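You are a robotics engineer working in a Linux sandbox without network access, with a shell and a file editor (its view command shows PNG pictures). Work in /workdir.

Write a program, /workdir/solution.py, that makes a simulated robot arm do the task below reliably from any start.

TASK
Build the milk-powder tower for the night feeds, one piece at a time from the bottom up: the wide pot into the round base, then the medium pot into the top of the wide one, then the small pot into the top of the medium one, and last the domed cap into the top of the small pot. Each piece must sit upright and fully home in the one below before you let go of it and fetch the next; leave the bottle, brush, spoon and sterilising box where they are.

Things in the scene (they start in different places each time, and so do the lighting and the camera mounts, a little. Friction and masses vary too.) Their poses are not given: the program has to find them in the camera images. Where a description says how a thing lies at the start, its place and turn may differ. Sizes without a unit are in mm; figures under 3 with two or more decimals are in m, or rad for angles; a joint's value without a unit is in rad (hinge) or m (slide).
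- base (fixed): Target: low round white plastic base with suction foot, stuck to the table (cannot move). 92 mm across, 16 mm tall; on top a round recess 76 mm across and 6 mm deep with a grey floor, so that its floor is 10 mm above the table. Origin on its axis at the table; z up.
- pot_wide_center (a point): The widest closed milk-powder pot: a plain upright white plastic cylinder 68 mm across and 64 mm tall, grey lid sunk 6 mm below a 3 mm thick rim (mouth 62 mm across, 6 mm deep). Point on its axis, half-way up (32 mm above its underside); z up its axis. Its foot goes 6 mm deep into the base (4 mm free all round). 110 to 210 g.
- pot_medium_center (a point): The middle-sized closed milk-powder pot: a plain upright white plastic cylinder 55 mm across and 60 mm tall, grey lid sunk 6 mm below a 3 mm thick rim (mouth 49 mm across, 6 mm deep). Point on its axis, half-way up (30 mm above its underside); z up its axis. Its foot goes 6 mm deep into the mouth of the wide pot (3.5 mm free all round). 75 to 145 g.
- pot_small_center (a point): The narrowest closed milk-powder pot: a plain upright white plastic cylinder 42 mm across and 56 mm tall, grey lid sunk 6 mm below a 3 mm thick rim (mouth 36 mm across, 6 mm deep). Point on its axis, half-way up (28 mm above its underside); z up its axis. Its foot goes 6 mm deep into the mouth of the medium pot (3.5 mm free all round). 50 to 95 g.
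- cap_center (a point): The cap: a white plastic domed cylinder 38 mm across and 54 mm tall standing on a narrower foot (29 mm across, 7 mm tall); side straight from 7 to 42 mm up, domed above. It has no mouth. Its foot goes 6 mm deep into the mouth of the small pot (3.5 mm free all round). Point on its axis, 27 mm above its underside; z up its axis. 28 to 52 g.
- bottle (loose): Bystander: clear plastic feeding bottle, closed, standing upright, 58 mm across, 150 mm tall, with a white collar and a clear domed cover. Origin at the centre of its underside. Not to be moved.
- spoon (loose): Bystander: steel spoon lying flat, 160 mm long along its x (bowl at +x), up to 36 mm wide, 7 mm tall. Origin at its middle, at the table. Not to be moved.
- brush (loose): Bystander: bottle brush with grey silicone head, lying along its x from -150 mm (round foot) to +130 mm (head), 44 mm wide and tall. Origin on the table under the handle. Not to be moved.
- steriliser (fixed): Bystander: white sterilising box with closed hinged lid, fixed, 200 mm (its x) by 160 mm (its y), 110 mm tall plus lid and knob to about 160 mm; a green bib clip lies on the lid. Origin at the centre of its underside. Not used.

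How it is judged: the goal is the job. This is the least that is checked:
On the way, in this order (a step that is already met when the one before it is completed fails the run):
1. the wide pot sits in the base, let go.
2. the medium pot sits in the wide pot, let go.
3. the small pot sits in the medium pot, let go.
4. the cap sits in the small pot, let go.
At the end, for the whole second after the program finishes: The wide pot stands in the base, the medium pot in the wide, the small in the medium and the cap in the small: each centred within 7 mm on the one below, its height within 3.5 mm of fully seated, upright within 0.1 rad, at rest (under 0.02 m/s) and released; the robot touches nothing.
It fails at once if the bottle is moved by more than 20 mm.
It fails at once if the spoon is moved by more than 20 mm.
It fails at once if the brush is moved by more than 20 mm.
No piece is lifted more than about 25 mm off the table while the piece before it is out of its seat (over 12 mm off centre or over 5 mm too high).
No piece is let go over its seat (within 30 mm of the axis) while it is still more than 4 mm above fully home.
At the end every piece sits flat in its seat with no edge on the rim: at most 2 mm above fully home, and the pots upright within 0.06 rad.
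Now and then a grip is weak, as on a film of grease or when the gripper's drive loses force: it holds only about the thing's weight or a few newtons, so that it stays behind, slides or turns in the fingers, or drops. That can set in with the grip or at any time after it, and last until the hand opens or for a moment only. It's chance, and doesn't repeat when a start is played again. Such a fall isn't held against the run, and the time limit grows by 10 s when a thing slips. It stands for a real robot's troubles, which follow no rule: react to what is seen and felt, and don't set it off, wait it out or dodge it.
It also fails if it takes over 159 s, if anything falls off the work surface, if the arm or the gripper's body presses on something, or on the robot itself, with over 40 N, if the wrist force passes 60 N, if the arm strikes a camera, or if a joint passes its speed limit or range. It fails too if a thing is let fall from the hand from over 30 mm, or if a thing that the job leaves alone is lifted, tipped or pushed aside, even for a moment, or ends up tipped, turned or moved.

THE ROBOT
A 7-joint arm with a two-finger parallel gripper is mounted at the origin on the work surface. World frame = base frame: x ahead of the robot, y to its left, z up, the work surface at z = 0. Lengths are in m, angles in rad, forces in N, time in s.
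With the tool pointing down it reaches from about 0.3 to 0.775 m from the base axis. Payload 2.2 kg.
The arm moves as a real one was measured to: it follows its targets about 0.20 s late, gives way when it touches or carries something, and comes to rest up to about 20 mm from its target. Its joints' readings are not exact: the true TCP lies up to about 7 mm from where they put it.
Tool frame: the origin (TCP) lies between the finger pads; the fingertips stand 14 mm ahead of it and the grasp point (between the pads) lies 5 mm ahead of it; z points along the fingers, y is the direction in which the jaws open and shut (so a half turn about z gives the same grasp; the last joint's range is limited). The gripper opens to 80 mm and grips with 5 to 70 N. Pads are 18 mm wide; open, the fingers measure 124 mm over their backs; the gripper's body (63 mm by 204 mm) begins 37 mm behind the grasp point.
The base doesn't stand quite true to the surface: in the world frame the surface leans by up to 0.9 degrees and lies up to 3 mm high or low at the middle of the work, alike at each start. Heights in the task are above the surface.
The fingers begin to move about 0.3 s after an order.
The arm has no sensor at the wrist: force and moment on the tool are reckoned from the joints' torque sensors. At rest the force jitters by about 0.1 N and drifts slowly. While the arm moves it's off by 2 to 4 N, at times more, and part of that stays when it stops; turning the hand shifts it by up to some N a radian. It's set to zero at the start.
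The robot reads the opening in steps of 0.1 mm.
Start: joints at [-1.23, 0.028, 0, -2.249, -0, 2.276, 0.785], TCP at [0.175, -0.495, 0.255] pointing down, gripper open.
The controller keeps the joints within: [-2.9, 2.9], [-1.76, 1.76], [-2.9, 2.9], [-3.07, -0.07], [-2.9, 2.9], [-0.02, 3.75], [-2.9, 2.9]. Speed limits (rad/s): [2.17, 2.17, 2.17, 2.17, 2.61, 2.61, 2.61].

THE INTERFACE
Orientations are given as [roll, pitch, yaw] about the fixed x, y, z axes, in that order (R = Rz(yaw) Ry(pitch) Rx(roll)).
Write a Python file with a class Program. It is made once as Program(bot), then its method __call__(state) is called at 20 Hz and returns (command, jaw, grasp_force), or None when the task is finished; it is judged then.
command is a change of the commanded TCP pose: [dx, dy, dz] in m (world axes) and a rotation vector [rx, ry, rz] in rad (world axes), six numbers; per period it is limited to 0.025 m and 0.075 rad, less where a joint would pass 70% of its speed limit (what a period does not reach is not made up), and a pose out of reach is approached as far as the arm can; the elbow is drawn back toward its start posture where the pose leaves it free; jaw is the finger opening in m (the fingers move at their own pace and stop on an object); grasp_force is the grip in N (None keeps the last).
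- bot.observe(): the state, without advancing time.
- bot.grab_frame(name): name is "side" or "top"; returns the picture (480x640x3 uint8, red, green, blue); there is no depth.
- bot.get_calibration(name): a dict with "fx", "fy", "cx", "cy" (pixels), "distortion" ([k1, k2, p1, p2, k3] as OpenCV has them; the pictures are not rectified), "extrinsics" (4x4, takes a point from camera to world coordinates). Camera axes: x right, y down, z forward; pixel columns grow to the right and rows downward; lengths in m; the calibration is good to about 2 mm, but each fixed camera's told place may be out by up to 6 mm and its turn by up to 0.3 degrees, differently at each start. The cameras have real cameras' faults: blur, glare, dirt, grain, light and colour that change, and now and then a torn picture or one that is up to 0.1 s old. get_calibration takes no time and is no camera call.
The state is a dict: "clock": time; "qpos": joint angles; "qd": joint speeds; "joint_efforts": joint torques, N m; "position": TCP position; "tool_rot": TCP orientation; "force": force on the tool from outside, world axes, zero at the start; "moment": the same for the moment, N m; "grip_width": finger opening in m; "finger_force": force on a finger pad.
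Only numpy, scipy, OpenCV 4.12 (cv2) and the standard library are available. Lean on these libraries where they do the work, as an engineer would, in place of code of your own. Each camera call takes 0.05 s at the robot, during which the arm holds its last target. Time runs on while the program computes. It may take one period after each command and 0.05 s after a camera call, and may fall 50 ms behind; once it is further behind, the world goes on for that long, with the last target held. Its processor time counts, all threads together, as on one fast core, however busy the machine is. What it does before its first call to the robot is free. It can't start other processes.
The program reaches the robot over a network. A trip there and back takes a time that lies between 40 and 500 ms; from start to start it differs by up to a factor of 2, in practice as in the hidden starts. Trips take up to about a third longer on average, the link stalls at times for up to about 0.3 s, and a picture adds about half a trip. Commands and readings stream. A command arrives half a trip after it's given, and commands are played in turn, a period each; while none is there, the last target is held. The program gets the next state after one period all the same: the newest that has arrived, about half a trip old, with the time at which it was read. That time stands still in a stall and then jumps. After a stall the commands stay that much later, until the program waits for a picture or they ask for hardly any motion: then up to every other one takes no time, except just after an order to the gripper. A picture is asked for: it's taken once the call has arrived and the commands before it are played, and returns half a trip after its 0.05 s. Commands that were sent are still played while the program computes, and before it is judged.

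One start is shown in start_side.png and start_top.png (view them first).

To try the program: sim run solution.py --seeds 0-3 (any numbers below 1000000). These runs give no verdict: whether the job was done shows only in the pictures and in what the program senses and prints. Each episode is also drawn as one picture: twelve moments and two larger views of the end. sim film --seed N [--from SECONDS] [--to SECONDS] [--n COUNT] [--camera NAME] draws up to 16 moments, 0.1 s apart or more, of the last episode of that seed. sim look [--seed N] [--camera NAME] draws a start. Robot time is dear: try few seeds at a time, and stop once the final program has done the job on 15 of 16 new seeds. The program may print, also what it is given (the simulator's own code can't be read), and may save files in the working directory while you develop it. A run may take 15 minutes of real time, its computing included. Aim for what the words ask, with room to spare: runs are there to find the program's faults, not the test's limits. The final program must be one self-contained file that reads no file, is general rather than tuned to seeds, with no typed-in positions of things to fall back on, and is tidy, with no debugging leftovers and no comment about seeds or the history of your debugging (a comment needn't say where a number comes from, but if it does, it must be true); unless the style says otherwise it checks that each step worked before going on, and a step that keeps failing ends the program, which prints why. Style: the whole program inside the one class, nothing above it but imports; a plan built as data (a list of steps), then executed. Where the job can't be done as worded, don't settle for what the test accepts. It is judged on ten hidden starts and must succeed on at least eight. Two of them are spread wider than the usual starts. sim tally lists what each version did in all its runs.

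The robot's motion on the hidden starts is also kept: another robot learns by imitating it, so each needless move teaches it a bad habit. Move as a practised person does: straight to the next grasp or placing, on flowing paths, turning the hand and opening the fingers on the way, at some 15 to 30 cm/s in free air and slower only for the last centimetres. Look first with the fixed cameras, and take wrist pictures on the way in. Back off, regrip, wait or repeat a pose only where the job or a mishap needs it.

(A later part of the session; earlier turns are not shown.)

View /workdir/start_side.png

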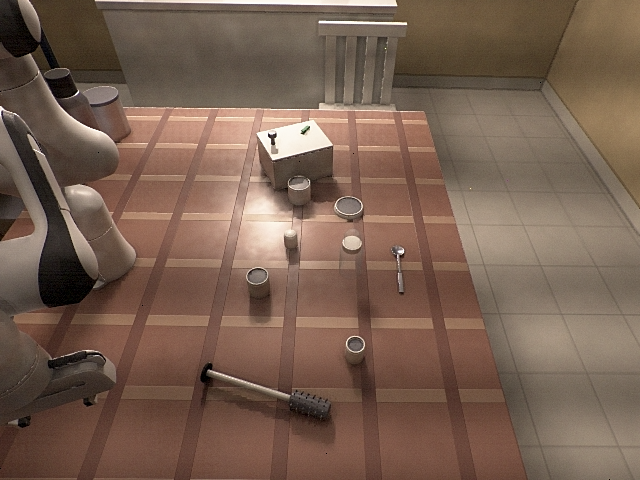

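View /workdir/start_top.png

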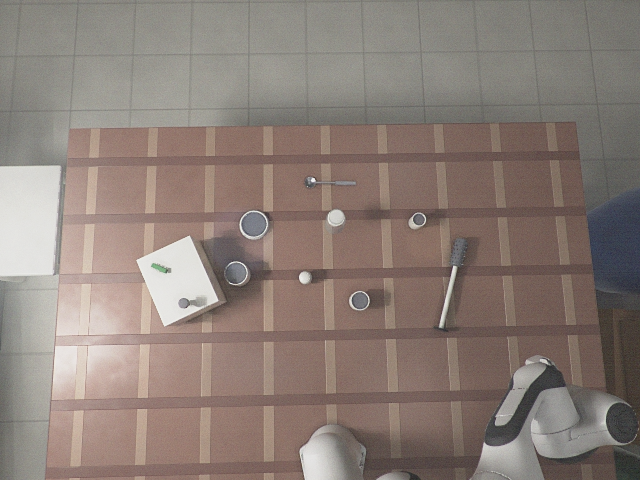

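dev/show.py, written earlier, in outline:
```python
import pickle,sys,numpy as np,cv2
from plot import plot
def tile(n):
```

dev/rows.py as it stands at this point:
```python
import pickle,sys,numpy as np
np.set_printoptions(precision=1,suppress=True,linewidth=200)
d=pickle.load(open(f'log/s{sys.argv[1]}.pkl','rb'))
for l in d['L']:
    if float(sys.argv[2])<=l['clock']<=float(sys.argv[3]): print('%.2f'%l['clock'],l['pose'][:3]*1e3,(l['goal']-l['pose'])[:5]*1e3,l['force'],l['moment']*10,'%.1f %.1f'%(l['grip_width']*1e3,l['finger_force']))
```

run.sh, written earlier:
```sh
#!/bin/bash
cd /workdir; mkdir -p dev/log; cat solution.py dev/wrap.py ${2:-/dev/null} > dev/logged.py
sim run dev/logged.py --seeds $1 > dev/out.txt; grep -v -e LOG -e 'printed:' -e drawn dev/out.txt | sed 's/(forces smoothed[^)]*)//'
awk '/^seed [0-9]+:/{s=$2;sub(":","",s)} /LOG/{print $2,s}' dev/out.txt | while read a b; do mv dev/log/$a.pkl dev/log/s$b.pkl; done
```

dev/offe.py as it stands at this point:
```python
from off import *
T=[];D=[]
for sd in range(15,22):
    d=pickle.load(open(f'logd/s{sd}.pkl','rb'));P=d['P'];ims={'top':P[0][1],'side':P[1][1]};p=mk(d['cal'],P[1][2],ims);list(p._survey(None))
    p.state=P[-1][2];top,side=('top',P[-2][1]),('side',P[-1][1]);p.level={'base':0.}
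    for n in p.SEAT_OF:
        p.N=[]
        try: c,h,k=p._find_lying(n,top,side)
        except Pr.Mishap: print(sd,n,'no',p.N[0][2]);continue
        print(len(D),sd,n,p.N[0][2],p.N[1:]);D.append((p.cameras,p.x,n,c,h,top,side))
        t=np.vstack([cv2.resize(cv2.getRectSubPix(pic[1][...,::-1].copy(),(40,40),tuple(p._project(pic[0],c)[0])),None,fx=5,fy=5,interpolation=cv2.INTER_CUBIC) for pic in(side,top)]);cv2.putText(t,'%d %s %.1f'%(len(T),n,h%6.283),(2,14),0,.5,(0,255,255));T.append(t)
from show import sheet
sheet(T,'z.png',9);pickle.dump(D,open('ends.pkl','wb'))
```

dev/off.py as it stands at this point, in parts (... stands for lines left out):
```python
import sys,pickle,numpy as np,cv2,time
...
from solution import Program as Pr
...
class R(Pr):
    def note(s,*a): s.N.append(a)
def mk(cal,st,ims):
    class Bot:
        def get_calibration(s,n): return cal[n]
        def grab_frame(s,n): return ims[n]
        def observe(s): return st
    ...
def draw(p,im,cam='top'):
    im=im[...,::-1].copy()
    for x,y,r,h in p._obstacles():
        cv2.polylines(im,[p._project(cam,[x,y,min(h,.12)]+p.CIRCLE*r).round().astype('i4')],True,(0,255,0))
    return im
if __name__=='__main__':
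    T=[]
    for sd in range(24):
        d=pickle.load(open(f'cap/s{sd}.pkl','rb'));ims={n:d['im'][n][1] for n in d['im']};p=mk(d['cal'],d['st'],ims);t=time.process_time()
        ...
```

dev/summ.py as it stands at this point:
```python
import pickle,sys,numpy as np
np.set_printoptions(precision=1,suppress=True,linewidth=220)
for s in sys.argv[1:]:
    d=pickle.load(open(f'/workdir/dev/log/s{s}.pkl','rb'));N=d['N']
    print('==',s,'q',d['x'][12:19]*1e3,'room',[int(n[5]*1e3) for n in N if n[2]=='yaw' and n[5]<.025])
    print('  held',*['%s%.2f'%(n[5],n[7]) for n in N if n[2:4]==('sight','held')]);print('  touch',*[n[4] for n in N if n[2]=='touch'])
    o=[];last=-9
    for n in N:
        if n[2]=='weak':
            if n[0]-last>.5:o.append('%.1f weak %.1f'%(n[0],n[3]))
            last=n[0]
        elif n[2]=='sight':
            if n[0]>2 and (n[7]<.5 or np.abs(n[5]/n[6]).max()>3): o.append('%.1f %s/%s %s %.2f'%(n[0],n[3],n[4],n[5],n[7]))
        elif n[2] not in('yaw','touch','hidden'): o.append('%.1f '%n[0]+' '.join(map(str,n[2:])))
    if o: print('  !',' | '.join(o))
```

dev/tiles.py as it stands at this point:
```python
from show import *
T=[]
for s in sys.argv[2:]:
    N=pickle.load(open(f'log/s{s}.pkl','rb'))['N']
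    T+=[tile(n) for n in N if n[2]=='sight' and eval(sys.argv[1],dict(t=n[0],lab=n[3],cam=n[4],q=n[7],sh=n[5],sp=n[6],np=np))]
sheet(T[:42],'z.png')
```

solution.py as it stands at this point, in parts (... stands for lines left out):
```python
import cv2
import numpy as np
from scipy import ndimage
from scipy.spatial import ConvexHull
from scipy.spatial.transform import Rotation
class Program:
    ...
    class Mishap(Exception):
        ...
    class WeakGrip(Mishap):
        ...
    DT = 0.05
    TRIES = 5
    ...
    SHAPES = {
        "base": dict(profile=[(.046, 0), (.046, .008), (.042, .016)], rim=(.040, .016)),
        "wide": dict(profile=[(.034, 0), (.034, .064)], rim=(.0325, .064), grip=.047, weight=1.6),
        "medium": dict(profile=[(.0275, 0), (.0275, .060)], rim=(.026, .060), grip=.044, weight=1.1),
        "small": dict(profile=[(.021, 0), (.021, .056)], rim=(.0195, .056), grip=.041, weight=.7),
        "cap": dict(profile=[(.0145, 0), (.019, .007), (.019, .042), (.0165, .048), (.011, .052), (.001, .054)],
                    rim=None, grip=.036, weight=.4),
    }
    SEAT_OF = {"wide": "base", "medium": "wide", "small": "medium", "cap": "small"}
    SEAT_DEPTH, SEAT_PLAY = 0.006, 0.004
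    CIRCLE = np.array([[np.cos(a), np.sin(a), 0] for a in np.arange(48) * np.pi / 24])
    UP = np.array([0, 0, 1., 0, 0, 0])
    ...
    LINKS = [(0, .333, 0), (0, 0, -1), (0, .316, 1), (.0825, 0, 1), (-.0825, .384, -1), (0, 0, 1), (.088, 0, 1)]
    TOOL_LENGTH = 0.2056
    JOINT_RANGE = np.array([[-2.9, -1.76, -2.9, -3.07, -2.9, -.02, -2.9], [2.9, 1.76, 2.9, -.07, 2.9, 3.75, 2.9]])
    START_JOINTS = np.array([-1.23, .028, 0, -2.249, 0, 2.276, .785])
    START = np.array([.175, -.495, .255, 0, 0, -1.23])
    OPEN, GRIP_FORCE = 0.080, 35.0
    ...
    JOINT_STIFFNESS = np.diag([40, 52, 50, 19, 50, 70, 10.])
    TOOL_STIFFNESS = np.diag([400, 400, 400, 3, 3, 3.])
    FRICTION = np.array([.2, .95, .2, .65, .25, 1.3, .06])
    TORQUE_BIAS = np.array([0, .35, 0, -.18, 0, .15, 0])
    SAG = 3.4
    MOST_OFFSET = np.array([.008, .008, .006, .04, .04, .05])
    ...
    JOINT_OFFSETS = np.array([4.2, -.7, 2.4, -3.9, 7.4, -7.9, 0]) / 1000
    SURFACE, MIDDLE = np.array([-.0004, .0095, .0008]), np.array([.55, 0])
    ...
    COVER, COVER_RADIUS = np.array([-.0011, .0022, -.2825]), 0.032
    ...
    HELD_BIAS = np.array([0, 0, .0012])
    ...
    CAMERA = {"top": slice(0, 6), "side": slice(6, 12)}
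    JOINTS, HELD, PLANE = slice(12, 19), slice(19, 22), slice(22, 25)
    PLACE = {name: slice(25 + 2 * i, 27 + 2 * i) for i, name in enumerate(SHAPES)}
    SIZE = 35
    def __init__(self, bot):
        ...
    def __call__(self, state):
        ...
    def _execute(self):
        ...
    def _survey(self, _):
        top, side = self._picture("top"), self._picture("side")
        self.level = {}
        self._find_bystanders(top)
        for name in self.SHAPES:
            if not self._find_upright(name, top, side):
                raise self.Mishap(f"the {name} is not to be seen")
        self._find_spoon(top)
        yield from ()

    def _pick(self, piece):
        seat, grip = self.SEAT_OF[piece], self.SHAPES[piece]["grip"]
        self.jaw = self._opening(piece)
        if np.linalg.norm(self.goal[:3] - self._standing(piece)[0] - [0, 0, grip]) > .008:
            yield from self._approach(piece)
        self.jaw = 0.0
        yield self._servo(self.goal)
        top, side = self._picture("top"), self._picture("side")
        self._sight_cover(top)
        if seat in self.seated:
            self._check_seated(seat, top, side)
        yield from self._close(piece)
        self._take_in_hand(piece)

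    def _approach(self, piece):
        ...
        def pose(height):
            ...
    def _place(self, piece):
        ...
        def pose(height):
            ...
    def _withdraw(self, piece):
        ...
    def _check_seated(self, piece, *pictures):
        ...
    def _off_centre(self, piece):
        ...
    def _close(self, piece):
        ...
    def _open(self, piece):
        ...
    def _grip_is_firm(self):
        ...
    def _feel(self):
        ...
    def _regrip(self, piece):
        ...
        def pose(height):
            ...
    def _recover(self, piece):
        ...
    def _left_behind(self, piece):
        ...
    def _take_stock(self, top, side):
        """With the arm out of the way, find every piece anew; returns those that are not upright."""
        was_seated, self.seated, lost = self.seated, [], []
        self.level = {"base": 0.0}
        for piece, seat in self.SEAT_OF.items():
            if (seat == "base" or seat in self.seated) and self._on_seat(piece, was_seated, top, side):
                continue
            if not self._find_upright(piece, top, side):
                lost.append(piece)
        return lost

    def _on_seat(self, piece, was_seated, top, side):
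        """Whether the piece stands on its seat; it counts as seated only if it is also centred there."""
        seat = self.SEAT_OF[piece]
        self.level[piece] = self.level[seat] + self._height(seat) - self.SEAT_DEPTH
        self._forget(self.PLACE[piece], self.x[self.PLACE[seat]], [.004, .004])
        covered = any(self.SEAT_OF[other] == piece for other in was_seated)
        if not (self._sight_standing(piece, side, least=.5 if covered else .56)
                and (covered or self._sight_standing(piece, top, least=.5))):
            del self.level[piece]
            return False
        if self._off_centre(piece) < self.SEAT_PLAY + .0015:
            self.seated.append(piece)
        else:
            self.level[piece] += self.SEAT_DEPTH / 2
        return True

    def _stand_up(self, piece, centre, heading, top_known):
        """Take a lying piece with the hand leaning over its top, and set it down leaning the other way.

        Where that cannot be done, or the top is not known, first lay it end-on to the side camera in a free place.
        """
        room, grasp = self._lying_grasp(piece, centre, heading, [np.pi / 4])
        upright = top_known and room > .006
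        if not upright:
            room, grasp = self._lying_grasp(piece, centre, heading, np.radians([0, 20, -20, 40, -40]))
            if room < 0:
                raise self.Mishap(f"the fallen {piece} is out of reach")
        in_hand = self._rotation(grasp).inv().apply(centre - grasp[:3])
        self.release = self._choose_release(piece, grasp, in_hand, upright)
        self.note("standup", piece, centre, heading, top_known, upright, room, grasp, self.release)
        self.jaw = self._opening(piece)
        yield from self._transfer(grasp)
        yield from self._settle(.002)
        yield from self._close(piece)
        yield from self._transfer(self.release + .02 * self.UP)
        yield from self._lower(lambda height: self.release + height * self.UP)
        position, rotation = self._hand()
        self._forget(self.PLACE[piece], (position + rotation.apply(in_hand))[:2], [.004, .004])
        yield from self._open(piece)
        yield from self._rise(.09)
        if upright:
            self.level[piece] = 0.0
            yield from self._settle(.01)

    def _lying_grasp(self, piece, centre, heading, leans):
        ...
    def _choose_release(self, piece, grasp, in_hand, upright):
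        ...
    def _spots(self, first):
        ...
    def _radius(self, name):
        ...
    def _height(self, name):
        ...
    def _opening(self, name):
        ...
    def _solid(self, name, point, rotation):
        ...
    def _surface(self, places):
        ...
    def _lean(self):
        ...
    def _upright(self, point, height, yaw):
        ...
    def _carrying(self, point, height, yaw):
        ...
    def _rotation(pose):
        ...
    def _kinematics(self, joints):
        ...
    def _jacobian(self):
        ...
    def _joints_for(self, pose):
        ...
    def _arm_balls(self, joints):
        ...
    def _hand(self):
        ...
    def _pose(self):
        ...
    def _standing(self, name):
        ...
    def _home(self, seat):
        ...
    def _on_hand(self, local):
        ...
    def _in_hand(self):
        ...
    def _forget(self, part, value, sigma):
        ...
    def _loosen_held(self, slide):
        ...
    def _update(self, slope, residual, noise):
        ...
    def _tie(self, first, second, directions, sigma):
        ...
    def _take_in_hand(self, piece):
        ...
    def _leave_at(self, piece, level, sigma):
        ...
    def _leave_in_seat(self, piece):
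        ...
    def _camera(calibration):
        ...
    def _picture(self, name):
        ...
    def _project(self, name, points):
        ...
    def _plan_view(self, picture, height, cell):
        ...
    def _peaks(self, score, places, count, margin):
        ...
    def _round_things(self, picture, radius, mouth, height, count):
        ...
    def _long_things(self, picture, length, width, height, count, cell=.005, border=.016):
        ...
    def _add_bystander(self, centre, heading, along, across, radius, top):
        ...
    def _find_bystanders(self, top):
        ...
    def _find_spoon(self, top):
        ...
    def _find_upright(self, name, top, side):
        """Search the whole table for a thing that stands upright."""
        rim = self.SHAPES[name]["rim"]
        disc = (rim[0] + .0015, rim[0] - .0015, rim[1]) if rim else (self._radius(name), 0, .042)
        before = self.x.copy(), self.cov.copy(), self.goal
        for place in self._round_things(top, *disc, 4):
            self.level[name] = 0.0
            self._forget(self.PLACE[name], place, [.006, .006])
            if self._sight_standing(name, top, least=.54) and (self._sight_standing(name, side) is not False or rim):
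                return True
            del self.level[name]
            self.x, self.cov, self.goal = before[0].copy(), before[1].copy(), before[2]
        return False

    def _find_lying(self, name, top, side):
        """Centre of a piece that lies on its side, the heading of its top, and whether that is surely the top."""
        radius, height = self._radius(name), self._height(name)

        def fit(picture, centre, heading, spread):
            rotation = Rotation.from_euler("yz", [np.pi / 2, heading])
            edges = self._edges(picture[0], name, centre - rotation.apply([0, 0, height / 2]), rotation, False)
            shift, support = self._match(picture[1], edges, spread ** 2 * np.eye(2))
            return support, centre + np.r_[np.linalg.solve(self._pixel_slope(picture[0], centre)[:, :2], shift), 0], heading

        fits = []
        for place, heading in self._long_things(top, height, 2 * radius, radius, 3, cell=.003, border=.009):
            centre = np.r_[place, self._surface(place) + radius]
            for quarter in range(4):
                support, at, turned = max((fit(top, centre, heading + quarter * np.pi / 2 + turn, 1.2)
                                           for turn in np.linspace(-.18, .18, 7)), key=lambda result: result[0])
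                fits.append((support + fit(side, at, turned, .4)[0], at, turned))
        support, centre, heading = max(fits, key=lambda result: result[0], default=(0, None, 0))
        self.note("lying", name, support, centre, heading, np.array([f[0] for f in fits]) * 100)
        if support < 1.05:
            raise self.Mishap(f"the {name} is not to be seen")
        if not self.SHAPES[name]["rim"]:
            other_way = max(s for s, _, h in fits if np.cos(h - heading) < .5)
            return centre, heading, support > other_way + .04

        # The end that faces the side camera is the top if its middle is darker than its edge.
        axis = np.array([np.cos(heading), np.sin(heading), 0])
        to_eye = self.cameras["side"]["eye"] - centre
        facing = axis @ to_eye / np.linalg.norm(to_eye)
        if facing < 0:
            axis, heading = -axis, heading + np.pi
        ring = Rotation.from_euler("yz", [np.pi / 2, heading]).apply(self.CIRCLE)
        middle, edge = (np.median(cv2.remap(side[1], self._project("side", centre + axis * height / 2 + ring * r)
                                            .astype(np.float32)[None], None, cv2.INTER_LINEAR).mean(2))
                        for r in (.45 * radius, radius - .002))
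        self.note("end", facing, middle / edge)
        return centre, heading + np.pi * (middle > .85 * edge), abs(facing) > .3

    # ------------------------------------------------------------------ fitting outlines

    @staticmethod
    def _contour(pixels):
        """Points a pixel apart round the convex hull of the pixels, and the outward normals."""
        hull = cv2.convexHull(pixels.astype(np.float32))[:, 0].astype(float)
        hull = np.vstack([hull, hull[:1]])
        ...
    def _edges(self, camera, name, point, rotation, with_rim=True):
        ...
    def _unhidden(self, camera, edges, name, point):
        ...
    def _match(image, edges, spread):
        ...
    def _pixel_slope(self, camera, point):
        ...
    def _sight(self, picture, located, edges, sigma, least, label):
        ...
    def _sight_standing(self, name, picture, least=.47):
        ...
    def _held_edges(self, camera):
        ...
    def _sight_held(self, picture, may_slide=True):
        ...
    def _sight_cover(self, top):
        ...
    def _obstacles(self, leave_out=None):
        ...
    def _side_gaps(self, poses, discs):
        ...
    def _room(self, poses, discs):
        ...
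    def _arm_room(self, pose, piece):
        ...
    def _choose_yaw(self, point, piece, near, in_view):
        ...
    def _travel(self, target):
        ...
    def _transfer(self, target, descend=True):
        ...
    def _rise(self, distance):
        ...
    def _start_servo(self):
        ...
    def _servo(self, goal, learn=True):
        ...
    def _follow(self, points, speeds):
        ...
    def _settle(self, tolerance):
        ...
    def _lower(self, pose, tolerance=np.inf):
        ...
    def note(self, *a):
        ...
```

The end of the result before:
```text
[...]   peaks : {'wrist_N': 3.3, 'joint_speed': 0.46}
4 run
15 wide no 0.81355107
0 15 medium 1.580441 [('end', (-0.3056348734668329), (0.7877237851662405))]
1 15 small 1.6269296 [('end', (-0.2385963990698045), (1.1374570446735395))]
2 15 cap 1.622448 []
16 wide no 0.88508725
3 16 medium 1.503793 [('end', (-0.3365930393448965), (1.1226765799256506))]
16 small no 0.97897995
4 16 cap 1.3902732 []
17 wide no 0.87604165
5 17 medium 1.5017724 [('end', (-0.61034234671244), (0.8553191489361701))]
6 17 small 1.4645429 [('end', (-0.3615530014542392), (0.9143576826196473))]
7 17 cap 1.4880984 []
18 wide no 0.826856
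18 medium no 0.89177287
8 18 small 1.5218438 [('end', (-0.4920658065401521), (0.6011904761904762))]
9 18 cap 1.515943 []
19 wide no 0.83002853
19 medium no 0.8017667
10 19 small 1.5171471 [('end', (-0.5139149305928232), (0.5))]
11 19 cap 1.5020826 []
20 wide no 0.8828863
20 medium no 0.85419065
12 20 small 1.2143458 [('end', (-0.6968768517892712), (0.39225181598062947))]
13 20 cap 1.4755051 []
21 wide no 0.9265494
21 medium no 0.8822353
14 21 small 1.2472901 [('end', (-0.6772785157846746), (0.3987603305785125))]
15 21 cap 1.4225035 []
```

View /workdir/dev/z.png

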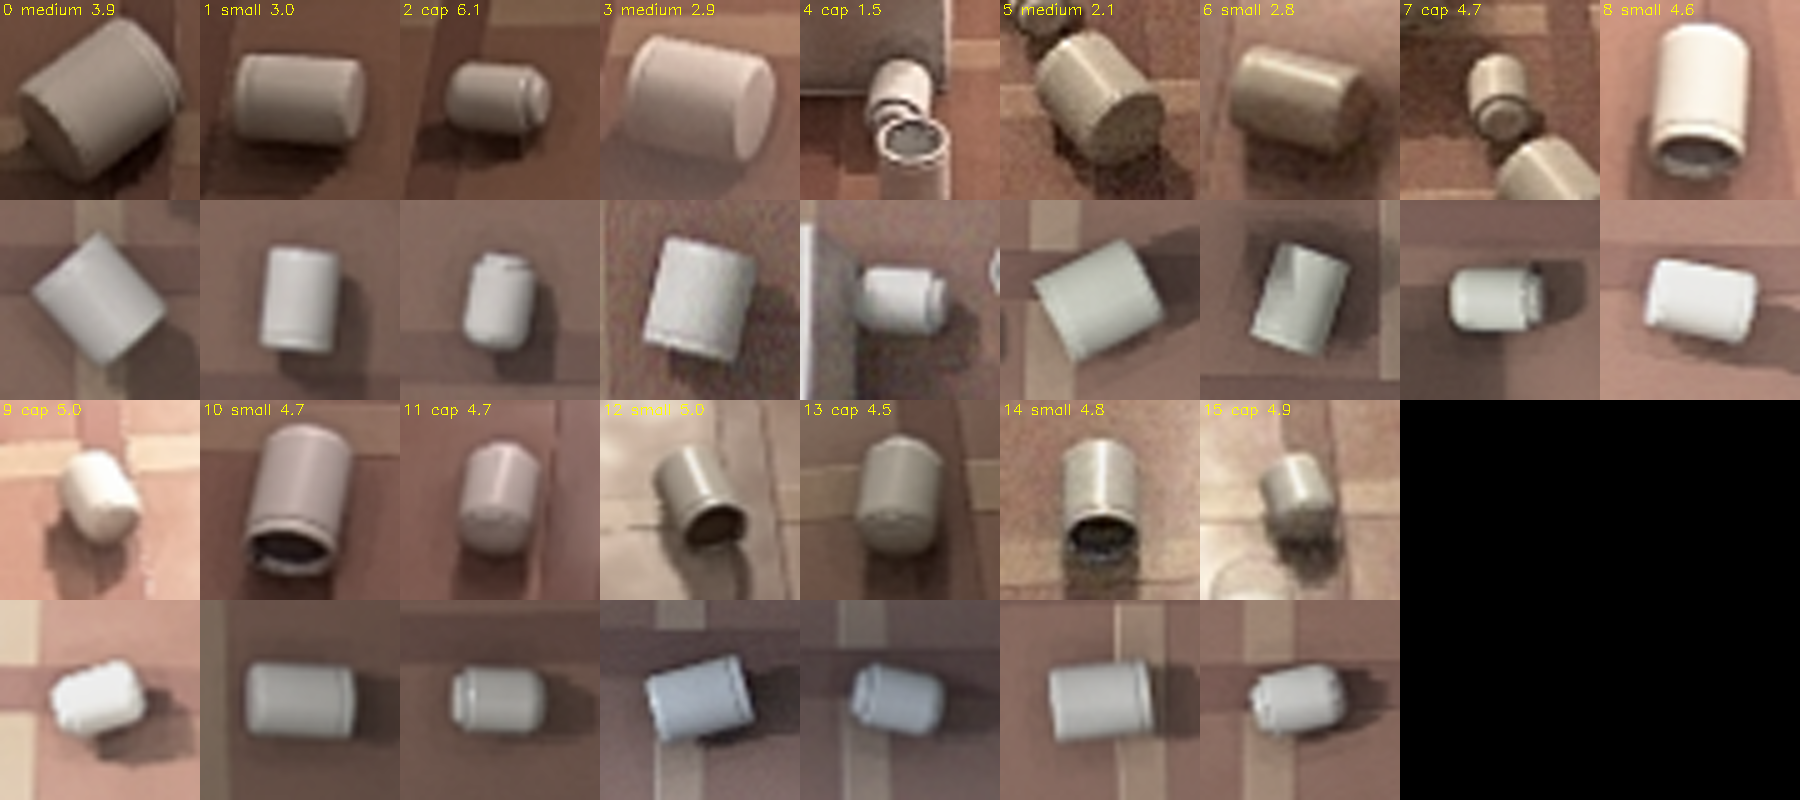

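```bash
cd /workdir; python3 - <<'E'
s=open('solution.py').read()
a=s.index('        self.note("lying"');b=s.index('    # ------------------------------------------------------------------ fitting outlines')
s=s[:a]+'''        self.note("lying", name, support, centre, heading)
        if support < 1.13:
            return None
        lead = (self._mouth_lead if self.SHAPES[name]["rim"] else self._dome_lead)(name, centre, heading, top, side)
        self.note("lead", lead)
        return centre, heading + np.pi * (lead < 0), abs(lead) > 1

    def _brightness(self, picture, points):
        pixels = self._project(picture[0], points.reshape(-1, 3)).astype(np.float32)[None]
        return np.log(cv2.remap(picture[1], pixels, None, cv2.INTER_CUBIC).mean(2) + 10).reshape(points.shape[:-1])

    def _mouth_lead(self, name, centre, heading, _, side):
        """Evidence (sure beyond 1 either way) that a lying pot's mouth points along heading: its lid is dark."""
        rotation = Rotation.from_euler("yz", [np.pi / 2, heading])
        axis, to_eye = rotation.apply([0, 0, 1]), self.cameras["side"]["eye"] - centre
        facing = axis @ to_eye / np.linalg.norm(to_eye)
        end, radius = centre + np.sign(facing) * axis * self._height(name) / 2, self._radius(name)
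        middle, edge = (np.median(self._brightness(side, end + rotation.apply(self.CIRCLE * r)))
                        for r in (.45 * radius, radius - .002))
        return np.sign(edge - middle - .29) * facing / .36

    def _dome_lead(self, name, centre, heading, *pictures):
        """Evidence (sure beyond 1 either way) that the lying cap's dome points along heading: a line marks its foot."""
        rotation = Rotation.from_euler("yz", [np.pi / 2, heading])
        ring, axis = rotation.apply(self.CIRCLE), rotation.apply([0, 0, 1])
        lead = 0
        for picture in pictures:
            arc = ring[np.argsort(ring @ (centre - self.cameras[picture[0]]["eye"]))[:13]] * .017
            for end in (-1, 1):
                line = centre + end * np.arange(.012, .0261, .001)[:, None, None] * axis + arc
                profile = self._brightness(picture, line).mean(1)
                lead -= end * np.max(np.minimum(np.maximum.accumulate(profile),
                                                np.maximum.accumulate(profile[::-1])[::-1]) - profile)
        return lead / .03

'''+s[b:]
s=s.replace('''"""Centre of a piece that lies on its side, the heading of its top, and whether that is surely the top."""''','''"""If the piece lies on its side: its centre, the heading of its top, and whether that is surely the top."""''')
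s=s.replace("for quarter in range(4):","for quarter in range(2):")
open('solution.py','w').write(s)
E
cd dev; cat > offe.py <<'E'
from off import *
for sd in range(15,22):
    d=pickle.load(open(f'logd/s{sd}.pkl','rb'));P=d['P'];ims={'top':P[0][1],'side':P[1][1]};p=mk(d['cal'],P[1][2],ims);list(p._survey(None))
    p.state=P[-1][2];top,side=('top',P[-2][1]),('side',P[-1][1]);p.level={'base':0.}
    for n in p.SEAT_OF:
        p.N=[];r=p._find_lying(n,top,side)
        if r: print(sd,n,'%.2f h %.1f lead %.1f'%(p.N[0][2],r[1]%6.283,abs(p.N[1][1])))
o=[]
for sd in range(24):
    d=pickle.load(open(f'cap/s{sd}.pkl','rb'));ims={n:d['im'][n][1] for n in d['im']};p=mk(d['cal'],d['st'],ims);list(p._survey(None));p.level={'base':0.};p.N=[]
    for n in p.SEAT_OF: p._find_lying(n,('top',ims['top']),('side',ims['side']))
    o.append([n[2] for n in p.N if n[0]=='lying'])
print(np.sort(o,0)[-3:])
E
OMP_NUM_THREADS=1 python3 offe.py
```

```text
15 medium 1.58 h 0.7 lead 0.8
15 small 1.63 h 3.0 lead 0.7
15 cap 1.60 h 3.0 lead 13.1
16 medium 1.50 h 2.9 lead 0.9
16 cap 1.39 h 1.5 lead 21.7
17 medium 1.50 h 2.1 lead 1.7
17 small 1.46 h 2.8 lead 1.0
17 cap 1.48 h 1.6 lead 18.6
18 small 1.52 h 4.6 lead 1.4
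18 cap 1.51 h 5.1 lead 2.7
19 small 1.52 h 4.7 lead 1.4
19 cap 1.49 h 4.7 lead 12.3
20 small 1.21 h 5.0 lead 1.9
20 cap 1.43 h 4.5 lead 9.1
21 small 1.25 h 4.8 lead 1.9
21 cap 1.42 h 4.9 lead 4.9
[[0.93 0.96 1.01 1.04]
 [1.   0.96 1.03 1.06]
 [1.02 1.01 1.04 1.1 ]]
```

```bash
cd /workdir; python3 - <<'E'
s=open('solution.py').read()
def rep(a,b):
    global s
    assert s.count(a)==1,a
    s=s.replace(a,b)
rep("support < 1.13","support < 1.15")
rep("top, least=.54) and (self._sight_standing(name, side) is not False or rim):\n                return True","top, least=.56):\n                self._sight_standing(name, side)\n                return True")
rep('''            del self.level[name]
            self.x, self.cov, self.goal = before[0].copy(), before[1].copy(), before[2]
''','''            del self.level[name]
''')
rep('''        before = self.x.copy(), self.cov.copy(), self.goal
''','')
rep('''            top, side = self._picture("top"), self._picture("side")
            lost = self._take_stock(top, side)
            if not lost:
                return
            yield from self._stand_up(lost[0], *self._find_lying(lost[0], top, side))
            if len(lost) == 1 and self.level.get(lost[0]) == 0 and self._left_behind(lost[0]):
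                return
''','''            fallen = self._take_stock(self._picture("top"), self._picture("side"))
            if not fallen:
                return
            piece = fallen[0][0]
            yield from self._stand_up(*fallen[0])
            if len(fallen) == 1 and piece in self.level and self._left_behind(piece):
                return
''')
rep('''returns those that are not upright."""
        was_seated, self.seated, lost = self.seated, [], []''','''returns how the fallen ones lie."""
        was_seated, self.seated, fallen = self.seated, [], []''')
rep('''            if not self._find_upright(piece, top, side):
                lost.append(piece)
        return lost
''','''            # A pot's rim proves it upright, but a lying cap can pass for a standing one.
            if self.SHAPES[piece]["rim"] and self._find_upright(piece, top, side):
                continue
            lying = self._find_lying(piece, top, side)
            if lying:
                fallen.append((piece, *lying))
                self.level[piece] = 0.0
                self._forget(self.PLACE[piece], lying[0][:2], [.004, .004])
            elif not self._find_upright(piece, top, side):
                raise self.Mishap(f"the {piece} is not to be seen")
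        return fallen
''')
rep('''        room, grasp = self._lying_grasp(piece, centre, heading, [np.pi / 4])
''','''        del self.level[piece]
        room, grasp = self._lying_grasp(piece, centre, heading, [np.pi / 4])
''')
open('solution.py','w').write(s)
E
sed -i "s/elif n\[2\] not in('yaw','touch','hidden')/elif n[2] not in('yaw','touch','hidden','slides')/" dev/summ.py
dev/run.sh 22-29; cd dev; python3 summ.py {22..29}
```

```text
seed 22: ran (42.06 s, 0.47 s of it while the program computed)
  peaks : {'wrist_N': 6.95, 'joint_speed': 0.37}
    The tower stands.
seed 23: ran (39.65 s, 0.42 s of it while the program computed)
  peaks : {'wrist_N': 7.07, 'joint_speed': 0.31}
    The tower stands.
seed 24: ran (46.57 s, 0.46 s of it while the program computed)
  peaks : {'wrist_N': 6.26, 'joint_speed': 0.32}
    At 25.2 s: the grip on the small has gone weak.
    The tower stands.
seed 25: ran (42.51 s, 0.46 s of it while the program computed)
  peaks : {'wrist_N': 10.8, 'joint_speed': 0.46}
    At 6.8 s: the grip on the wide has gone weak.
    The tower stands.
seed 26: ran (46.38 s, 0.4 s of it while the program computed)
  peaks : {'wrist_N': 9.71, 'joint_speed': 0.36}
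    At 7.9 s: the grip on the wide has gone weak.
    The tower stands.
seed 27: ran (43.53 s, 0.35 s of it while the program computed)
  peaks : {'wrist_N': 5.98, 'joint_speed': 0.45}
    At 16.1 s: the grip on the medium has gone weak.
    The tower stands.
seed 28: ran (41.33 s, 0.42 s of it while the program computed)
  peaks : {'wrist_N': 6.57, 'joint_speed': 0.38}
    The tower stands.
seed 29: ran (43.05 s, 0.35 s of it while the program computed)
  peaks : {'wrist_N': 8.53, 'joint_speed': 0.4}
    At 15.4 s: the grip on the medium has gone weak.
    The tower stands.
8 run
== 22 q [ 2.3  0.4  1.2 -4.6  7.7 -7.9 -0. ] room [9]
  held [-0.2  0.5]0.60 [-0.4  0.1]0.46 [-0.   0.1]0.47 [0.5 0.7]0.57
  touch [ 0.4 -0.   0.2] [-0.   0.8  0.3] [0.9 1.6 0.2] [ 0.9  0.1 -0.3]
  ! 18.2 held/side [-0.4  0.1] 0.46 | 27.4 held/side [-0.   0.1] 0.47
== 23 q [ 3.2 -1.2  1.8 -4.3  8.  -8.6  0. ] room []
  held [-0.  -0.1]0.61 [-0.2 -0.5]0.56 [-0.1  0. ]0.68 [-0.6  0.6]0.53
  touch [-0.1  0.2 -0.4] [0.4 0.3 0.3] [1.2 0.2 0.2] [ 0.8  0.3 -2.8]
  ! 25.0 weak 14.7 | 25.9 slid 0.0015 | 32.6 weak 6.3 | 35.1 slid 0.0015
== 24 q [ 5.9  0.4  2.3 -5.4  7.5 -9.  -0. ] room []
  held [-0.2 -0. ]0.44 [-0.4  0.2]0.49 [-0.1 -0.8]0.51 [-0.1 -0. ]0.67
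  touch [-0.5  0.5  0.2] [0.1 0.5 1.6] [0.8 0.3 0.3] [1.1 1.1 0. ]
  ! 9.1 held/side [-0.2 -0. ] 0.44 | 17.2 weak 14.7 | 18.2 slid 0.0 | 18.2 held/side [-0.4  0.2] 0.49 | 25.1 weak 5.5
== 25 q [ 4.2  0.9  2.  -6.4  7.9 -9.3  0. ] room []
  held [-0.8 -0.3]0.60 [-0.5  0.4]0.52 [ 0.1 -0.9]0.56 [-0.2 -0.5]0.62
  touch [0.5 0.2 0.3] [ 0.5 -0.4 -0.2] [0.9 0.4 0.1] [ 1.2 -0.  -0. ]
  ! 6.7 weak 15.4 | 9.1 cover/top [-1.5  0.5] 0.69
== 26 q [ 2.7 -0.6  1.8 -5.1  8.  -6.8  0. ] room [4]
  held [ 0.2 -0.1]0.54 [0.1 0.5]0.67 [0.2 0.5]0.47 [0.5 0.2]0.48 [-0.2 -0.1]0.66
  touch [ 1.  -0.6  5.7] [ 0.6 -0.3  0.3] [ 1.  -0.6 -0.7] [ 0.8 -0.8  0.4]
  ! 7.8 weak 17.4 | 13.8 weak 16.1 | 15.3 regap -0.0026294212503676032 | 23.0 held/side [0.2 0.5] 0.47 | 27.8 medium/top [-0.6 -0.7] 0.14 | 30.8 held/side [0.5 0.2] 0.48
== 27 q [ 3.7 -0.2  1.2 -4.8  7.8 -9.2 -0. ] room []
  held [-0.7 -0.4]0.47 [ 0.1 -0.8]0.50 [-0.2 -0.3]0.67 [-0.2  0.3]0.69
  touch [ 0.2  0.5 -0.8] [ 0.8  0.9 -0. ] [ 0.3 -0.3  0.2] [ 0.8 -0.1  0.2]
  ! 9.7 held/side [-0.7 -0.4] 0.47 | 16.0 weak 11.1
== 28 q [ 6.1 -0.1  3.7 -4.5  7.9 -7.9  0. ] room []
  held [-0. -0.]0.53 [-0.2 -0.2]0.73 [-0.3 -0.1]0.66 [-0.4 -0. ]0.64
  touch [-0.3 -0.5  0.4] [0.4 0.2 0.1] [ 1.2 -1.   0. ] [ 1.6 -0.6 -0.1]
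  ! 22.3 cover/top [-1.3 -0.1] 0.64
== 29 q [ 3.4  0.8  4.2 -5.4  5.8 -8.9 -0. ] room [12]
  held [-0.4 -0.1]0.60 [-0.  -0.3]0.69 [-0.1 -0.1]0.67 [-0.1  1.5]0.55
  touch [ 0.6 -0.3 -1.8] [ 1.   0.4 -0.1] [ 0.5  0.2 -0.4] [ 0.9  0.5 -1.7]
  ! 15.3 weak 14.7 | 26.1 medium/top [1.8 1. ] 0.38 | 41.7 cap/side [-0.4 -0.2] 0.47
```

```bash
cd /workdir/dev; cat > ends.py <<'E'
from off import *
from show import sheet
T=[]
for s in sys.argv[1:]:
    d=pickle.load(open(f'log/s{s}.pkl','rb'));c,im,st,x=[p for p in d['P'] if p[0]=='side'][-1][:4];p=mk(d['cal'],st,{});p.x=d['x']
    u=p._project('side',np.r_[p.x[25:27],.11])[0];z=cv2.getRectSubPix(im[...,::-1].copy(),(46,100),tuple(u)).astype('f4');z=(z*150/z.mean()).clip(0,255).astype('u1')
    z=cv2.resize(z,None,fx=5,fy=5,interpolation=cv2.INTER_CUBIC);cv2.putText(z,s,(2,14),0,.5,(0,255,255));T.append(z)
    P=p.x[25:35].reshape(5,2);print(s,'off-centre mm',np.linalg.norm(np.diff(P,axis=0)+np.array([.01,.058,.054,.05])[:,None]*p.x[23:25],axis=1)*1e3)
sheet(T,'e.png',8)
E
python3 ends.py {22..29}; python3 tiles.py "t>2 and (q<.5 or np.abs(sh/sp).max()>3)" {22..29}; python3 show.py 26 | grep yaw; python3 show.py 22 | grep yaw; python3 show.py 29 | grep yaw;  python3 tiles.py "t>2 and (q<.5 or np.abs(sh/sp).max()>3)" {22..29}; python3 rows.py 26 13.6 15.6
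```

View /workdir/dev/e.png

View /workdir/dev/z.png

```text
22 off-centre mm [0.39 0.93 1.73 1.17]
23 off-centre mm [0.04 0.84 1.5  1.39]
24 off-centre mm [1.11 0.52 0.75 1.77]
25 off-centre mm [0.84 0.66 0.75 1.38]
26 off-centre mm [1.28 0.54 0.87 0.79]
27 off-centre mm [0.28 0.51 0.49 1.71]
28 off-centre mm [0.47 0.08 1.01 1.74]
29 off-centre mm [1.23 1.01 0.58 0.7 ]
0.31 yaw wide -1.2103319414733198 0.10802515372627765
0.31 yaw wide -1.2043495380077796 0.042891507521518824
7.28 yaw wide -1.2035749997823424 0.10799896759952317
10.84 yaw wide -1.2042833413343026 0.10801376627991889
15.77 yaw medium -1.2081311299829949 0.13938689041376637
15.77 yaw medium -1.2138133973906577 0.05843208393492676
19.72 yaw medium -1.2081844307199832 0.13953515249576792
24.67 yaw small -1.2077907054029673 0.20231752546228352
24.67 yaw small -1.1973581704357223 0.09424199186655632
28.22 yaw small -1.2070129728319734 0.14640810081297112
32.52 yaw cap -1.2077024066083315 0.29177408286525497
32.52 yaw cap -1.188128821918342 0.004400366539738902
37.42 yaw cap -1.1687914278857339 0.24818271715206006
0.25 yaw wide -1.6360373821726908 0.038692464181677946
0.25 yaw wide -1.404604437341247 0.058681225369109774
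7.17 yaw wide -1.6325702656240564 0.03984873287451353
11.61 yaw medium -1.632639947141638 0.04005293592177751
11.61 yaw medium -1.6480085947877605 0.10876182876546418
15.39 yaw medium -1.6726741425411937 0.0407810128174448
19.88 yaw small -1.6719357258240424 0.08059016423505888
19.88 yaw small -1.4271821203233532 0.036144889306024455
24.06 yaw small -1.6322527685591508 0.08078916508180319
29.09 yaw cap -1.6696034851747907 0.08513128274230869
29.09 yaw cap -1.3513806810101385 0.009275520771288688
33.67 yaw cap -1.6307291456804114 0.08529882602541916
0.30 yaw wide -1.395057560576904 0.06378837825224741
0.30 yaw wide -1.3635612051371788 0.04140685639997557
6.96 yaw wide -1.3932269476826769 0.06367544830715548
11.02 yaw medium -1.395322594730511 0.07684123222619138
11.02 yaw medium -1.3776606154860378 0.0827587478133712
15.16 yaw medium -1.3951210432941883 0.07679715223726694
17.80 yaw medium -1.3953536863043612 0.07696114067477036
23.12 yaw small -1.395892118199617 0.07713664475224982
23.12 yaw small -1.374073811169013 0.01295195988472931
26.51 yaw small -1.3968931578943034 0.07780677051313445
30.75 yaw cap -1.3965714671741165 0.1027141815710744
30.75 yaw cap -1.416783488861014 0.114377678856971
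35.00 yaw cap -1.4360759831142516 0.10479543444732659
13.84 [ 357.5 -241.2   80.5] [-0.3 -1.3 -3.2  1.5 -1.4] [ 0.9  1.7 -5.2] [-3.7 -6.2 -3.8] 67.0 16.1
13.89 [ 357.5 -241.3   80.5] [-0.2 -1.4 -4.8  1.5 -1.3] [ 0.8  1.7 -4.7] [-3.2 -5.6 -3.6] 67.0 12.9
13.94 [ 357.5 -241.3   80.5] [-0.2 -1.5 -6.5  1.4 -1.3] [ 0.6  1.9 -5.1] [-3.4 -5.9 -3.7] 66.9 35.0
13.99 [ 357.5 -241.2   80.4] [-0.1 -1.6 -8.1  1.3 -1.4] [ 1.1  1.8 -4.7] [-3.  -5.6 -4.2] 66.9 35.0
14.04 [ 357.4 -241.1   80.1] [-0.  -1.7 -9.6  0.9 -1.7] [ 0.9  1.6 -4. ] [-2.2 -4.4 -3.6] 66.9 35.0
14.09 [ 357.4 -241.1   79.6] [  0.1  -1.7 -10.9   0.8  -1.6] [ 1.9  1.2 -3.2] [-1.5 -3.9 -4.1] 66.9 35.0
14.14 [ 357.3 -241.2   78.8] [  0.2  -1.6 -11.8   1.1  -1.1] [ 3.   1.2 -2.3] [-0.3 -3.1 -5.6] 66.9 35.0
14.19 [ 357.2 -241.4   77.7] [  0.3  -1.5 -11.4   1.4  -0.5] [ 1.8  2.6 -3.8] [-1.6 -4.7 -6.4] 66.9 35.0
14.24 [ 357.  -241.5   76.3] [  0.4  -1.4 -10.2   1.7  -0.1] [ 1.6  3.  -4.2] [-1.8 -5.  -6.6] 66.9 35.0
14.29 [ 356.9 -241.7   74.6] [ 0.6 -1.2 -9.7  1.9  0.2] [ 1.5  2.1 -4.4] [-2.4 -5.2 -5.2] 66.9 35.0
14.34 [ 356.7 -241.8   72.8] [ 0.8 -1.1 -9.4  1.8  0.1] [ 0.5  1.5 -3.9] [-1.9 -3.7 -2.9] 66.9 35.0
14.39 [ 356.7 -241.9   71. ] [ 0.9 -0.9 -9.3  1.8 -0.1] [-0.2  1.8 -3.6] [-1.3 -2.9 -2.4] 66.9 35.0
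14.44 [ 356.6 -242.    69.2] [ 0.9 -0.8 -9.2  1.5 -0.7] [-0.   1.6 -3.3] [-1.  -2.4 -2.5] 66.9 35.0
14.49 [ 356.6 -242.1   67.8] [ 0.9 -0.8 -9.5  1.1 -1.3] [-0.9  1.1 -3.4] [-1.3 -2.  -0.6] 66.9 35.0
14.54 [ 356.8 -242.2   66.5] [  0.8  -0.7 -10.    0.9  -1.6] [-0.5 -0.5 -3.1] [-1.9 -2.   1.5] 66.9 35.0
14.59 [ 356.9 -242.3   65.3] [  0.7  -0.6 -10.5   0.9  -1.6] [-1.3 -0.6 -2.6] [-1.5 -1.   2.6] 66.9 35.0
14.64 [ 357.2 -242.3   64.2] [  0.4  -0.5 -11.2   1.   -1.3] [ 2.1 -0.4 -1.9] [-0.4 -1.5 -2. ] 66.9 35.0
14.69 [ 357.4 -242.4   62.9] [  0.2  -0.5 -11.7   1.   -1. ] [ 1.3  0.2 -3.3] [-2.  -3.5 -1.8] 66.9 35.0
14.74 [ 357.5 -242.4   61.6] [  0.1  -0.4 -12.1   1.1  -0.6] [ 0.9  0.6 -2.9] [-1.2 -2.6 -1.8] 66.9 35.0
14.79 [ 357.6 -242.4   60.1] [  0.1  -0.4 -11.5   1.1  -0.4] [ 0.5  0.2 -3.4] [-2.1 -3.3 -0.9] 66.9 35.0
14.84 [ 358.1 -242.9   59.7] [ -0.4   0.  -11.7   2.2   1.5] [ 0.7 -0.7  0.8] [-0.1 -0.1 -0.1] 66.9 35.0
14.89 [ 358.3 -243.1   59.6] [ -0.6   0.3 -11.6   2.1   2.2] [-1.4  1.2  4.5] [ 1.3  3.3 -0.5] 66.9 35.0
14.94 [ 358.3 -243.1   59.6] [ -0.6   0.3 -11.6   1.8   2.6] [-1.5  0.3  4.8] [0.6 4.1 0.4] 66.9 35.0
14.99 [ 358.3 -243.2   59.6] [ -0.7   0.4 -11.6   1.7   3.2] [-1.5  1.   5.8] [ 0.8  4.7 -0.5] 66.9 35.0
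15.04 [ 358.3 -243.3   59.7] [ -0.7   0.5 -11.6   1.6   3.7] [-1.3  0.8  6.7] [ 1.3  5.7 -0.7] 66.9 35.0
15.09 [ 358.4 -243.4   59.6] [-0.   0.1 -1.  -0.4  0.9] [-1.7  0.4  6.1] [0.4 5.  0.5] 66.9 35.0
15.32 [ 358.4 -243.4   59.6] [-0.1  0.1 -1.  -0.5  1. ] [-1.5  1.5  5.6] [ 0.   3.9 -1.5] 66.9 35.0
15.37 [ 358.4 -243.5   59.6] [-0.1  0.1 -1.  -0.5  1.2] [-1.8  1.5  5.8] [ 0.1  4.2 -1.3] 66.9 35.0
15.42 [ 358.4 -243.5   59.6] [-0.1  0.1 -1.  -0.5  1.2] [-1.9  1.8  5.9] [ 0.3  4.5 -1.4] 66.9 35.0
15.47 [ 358.4 -243.5   59.6] [-0.1  0.1 -1.1 -0.5  1.3] [-2.   2.   5.3] [ 0.6  4.6 -1.7] 66.9 35.0
15.52 [ 358.5 -243.6   59.7] [-0.2  0.2 -1.1 -0.4  1.5] [-0.8  1.1  1.1] [-0.8  0.4 -1.3] 66.9 35.0
15.57 [ 358.5 -243.5   59.7] [-0.2  0.2 -1.1 -0.4  1.5] [-1.   1.1  1.1] [-0.7  0.7 -1.1] 66.9 35.0
```

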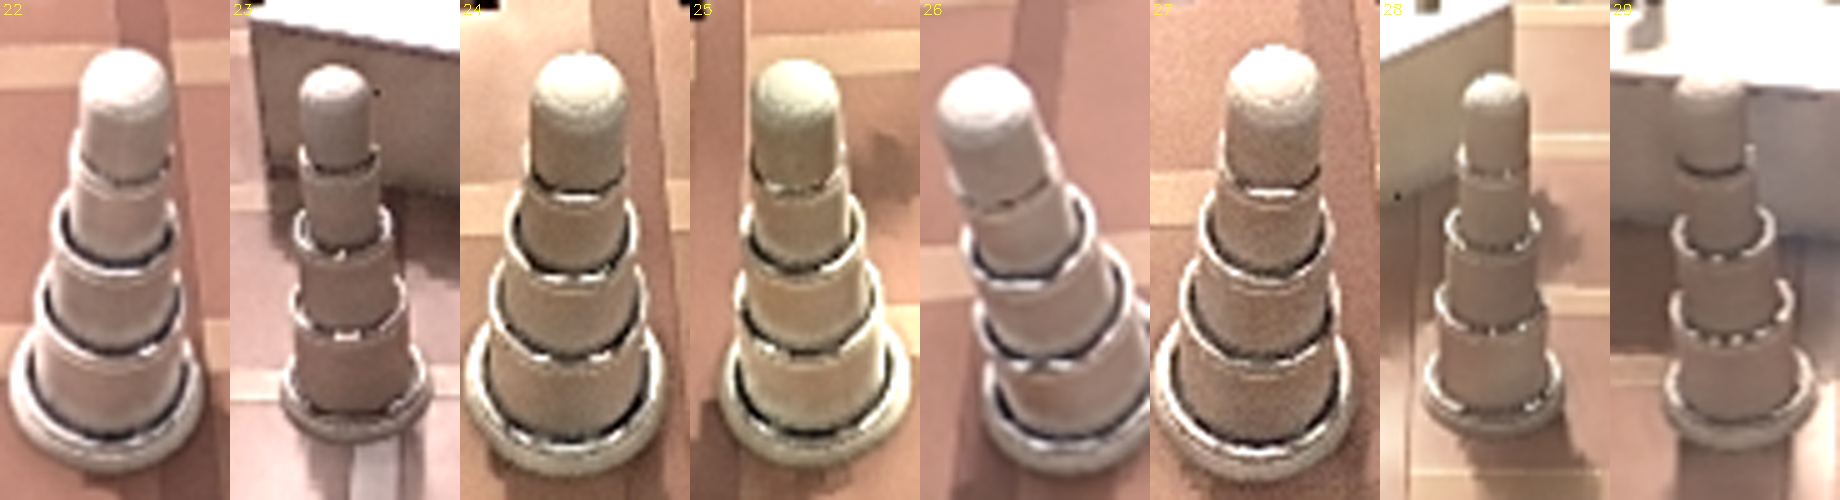

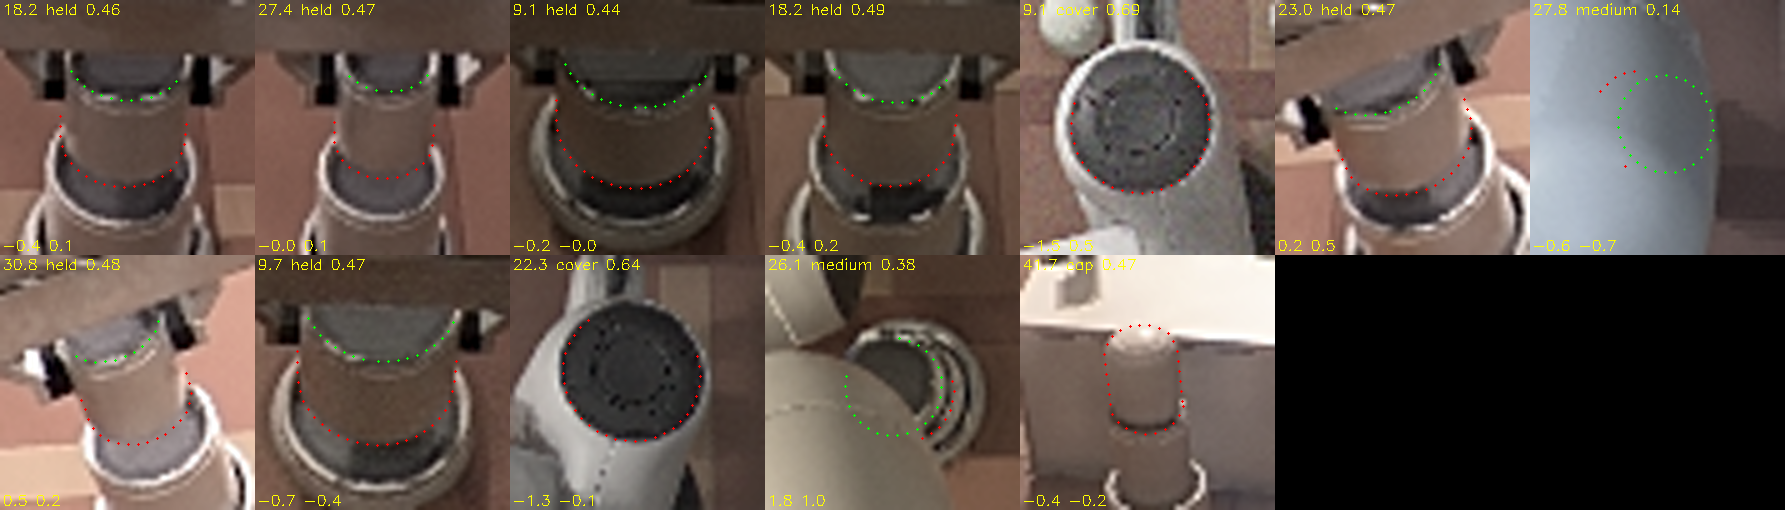

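```bash
cd /workdir/dev; cat > tight.py <<'E'
from off import *
from show import sheet
T=[]
for s,t in eval(sys.argv[1]):
    d=pickle.load(open(f'log/s{s}.pkl','rb'));P=[p for p in d['P'] if p[2]['clock']>t][:2];p=mk(d['cal'],P[0][2],{});p.x=P[0][3];p.level=P[0][6];p.bystanders=P[0][7]
    o=p._obstacles();g=p._side_gaps(p._pose()[None],o)
    for k,(gap,low) in enumerate(g):
        r=np.maximum(gap[0],p._pose()[2]+low-o[:,3]);i=np.argsort(r)[:2];print(s,k,r[i]*1e3,o[i].ravel()*1e3,p._pose()[:3]*1e3)
    for c,im,*_ in P:
        u=p._project(c,p._pose()[:3]+[0,0,.06])[0];T.append(cv2.resize(cv2.getRectSubPix(im[...,::-1].copy(),(150,150),tuple(u)),None,fx=3,fy=3,interpolation=cv2.INTER_CUBIC))
sheet(T,'z.png',4)
E
python3 tight.py "[(26,33),(22,30),(29,24)]"
```

View /workdir/dev/z.png

```text
26 0 [12.96 13.53] [388.89 296.21  22.   160.   475.59 260.97  19.    54.  ] [475.78 260.12  35.53]
26 1 [-19.    32.65] [475.59 260.97  19.    54.   388.89 296.21  22.   160.  ] [475.78 260.12  35.53]
26 2 [5.2  6.32] [430.95 320.49  22.   160.   451.98 332.64  22.   160.  ] [475.78 260.12  35.53]
22 0 [14.95 16.07] [541.34 294.77  19.    54.   567.74 371.47  22.   160.  ] [541.51 294.17  36.95]
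22 1 [-19.    35.57] [541.34 294.77  19.    54.   567.74 371.47  22.   160.  ] [541.51 294.17  36.95]
22 2 [ 9.87 11.64] [543.59 374.01  22.   160.   567.74 371.47  22.   160.  ] [541.51 294.17  36.95]
29 0 [14.61 18.11] [529.63 303.75  22.   160.   589.62 246.46  21.    56.  ] [589.74 246.48  42.11]
29 1 [-21.    34.11] [589.62 246.46  21.    56.   529.63 303.75  22.   160.  ] [589.74 246.48  42.11]
29 2 [13.02 29.15] [529.63 303.75  22.   160.   535.03 329.18  22.   160.  ] [589.74 246.48  42.11]
```

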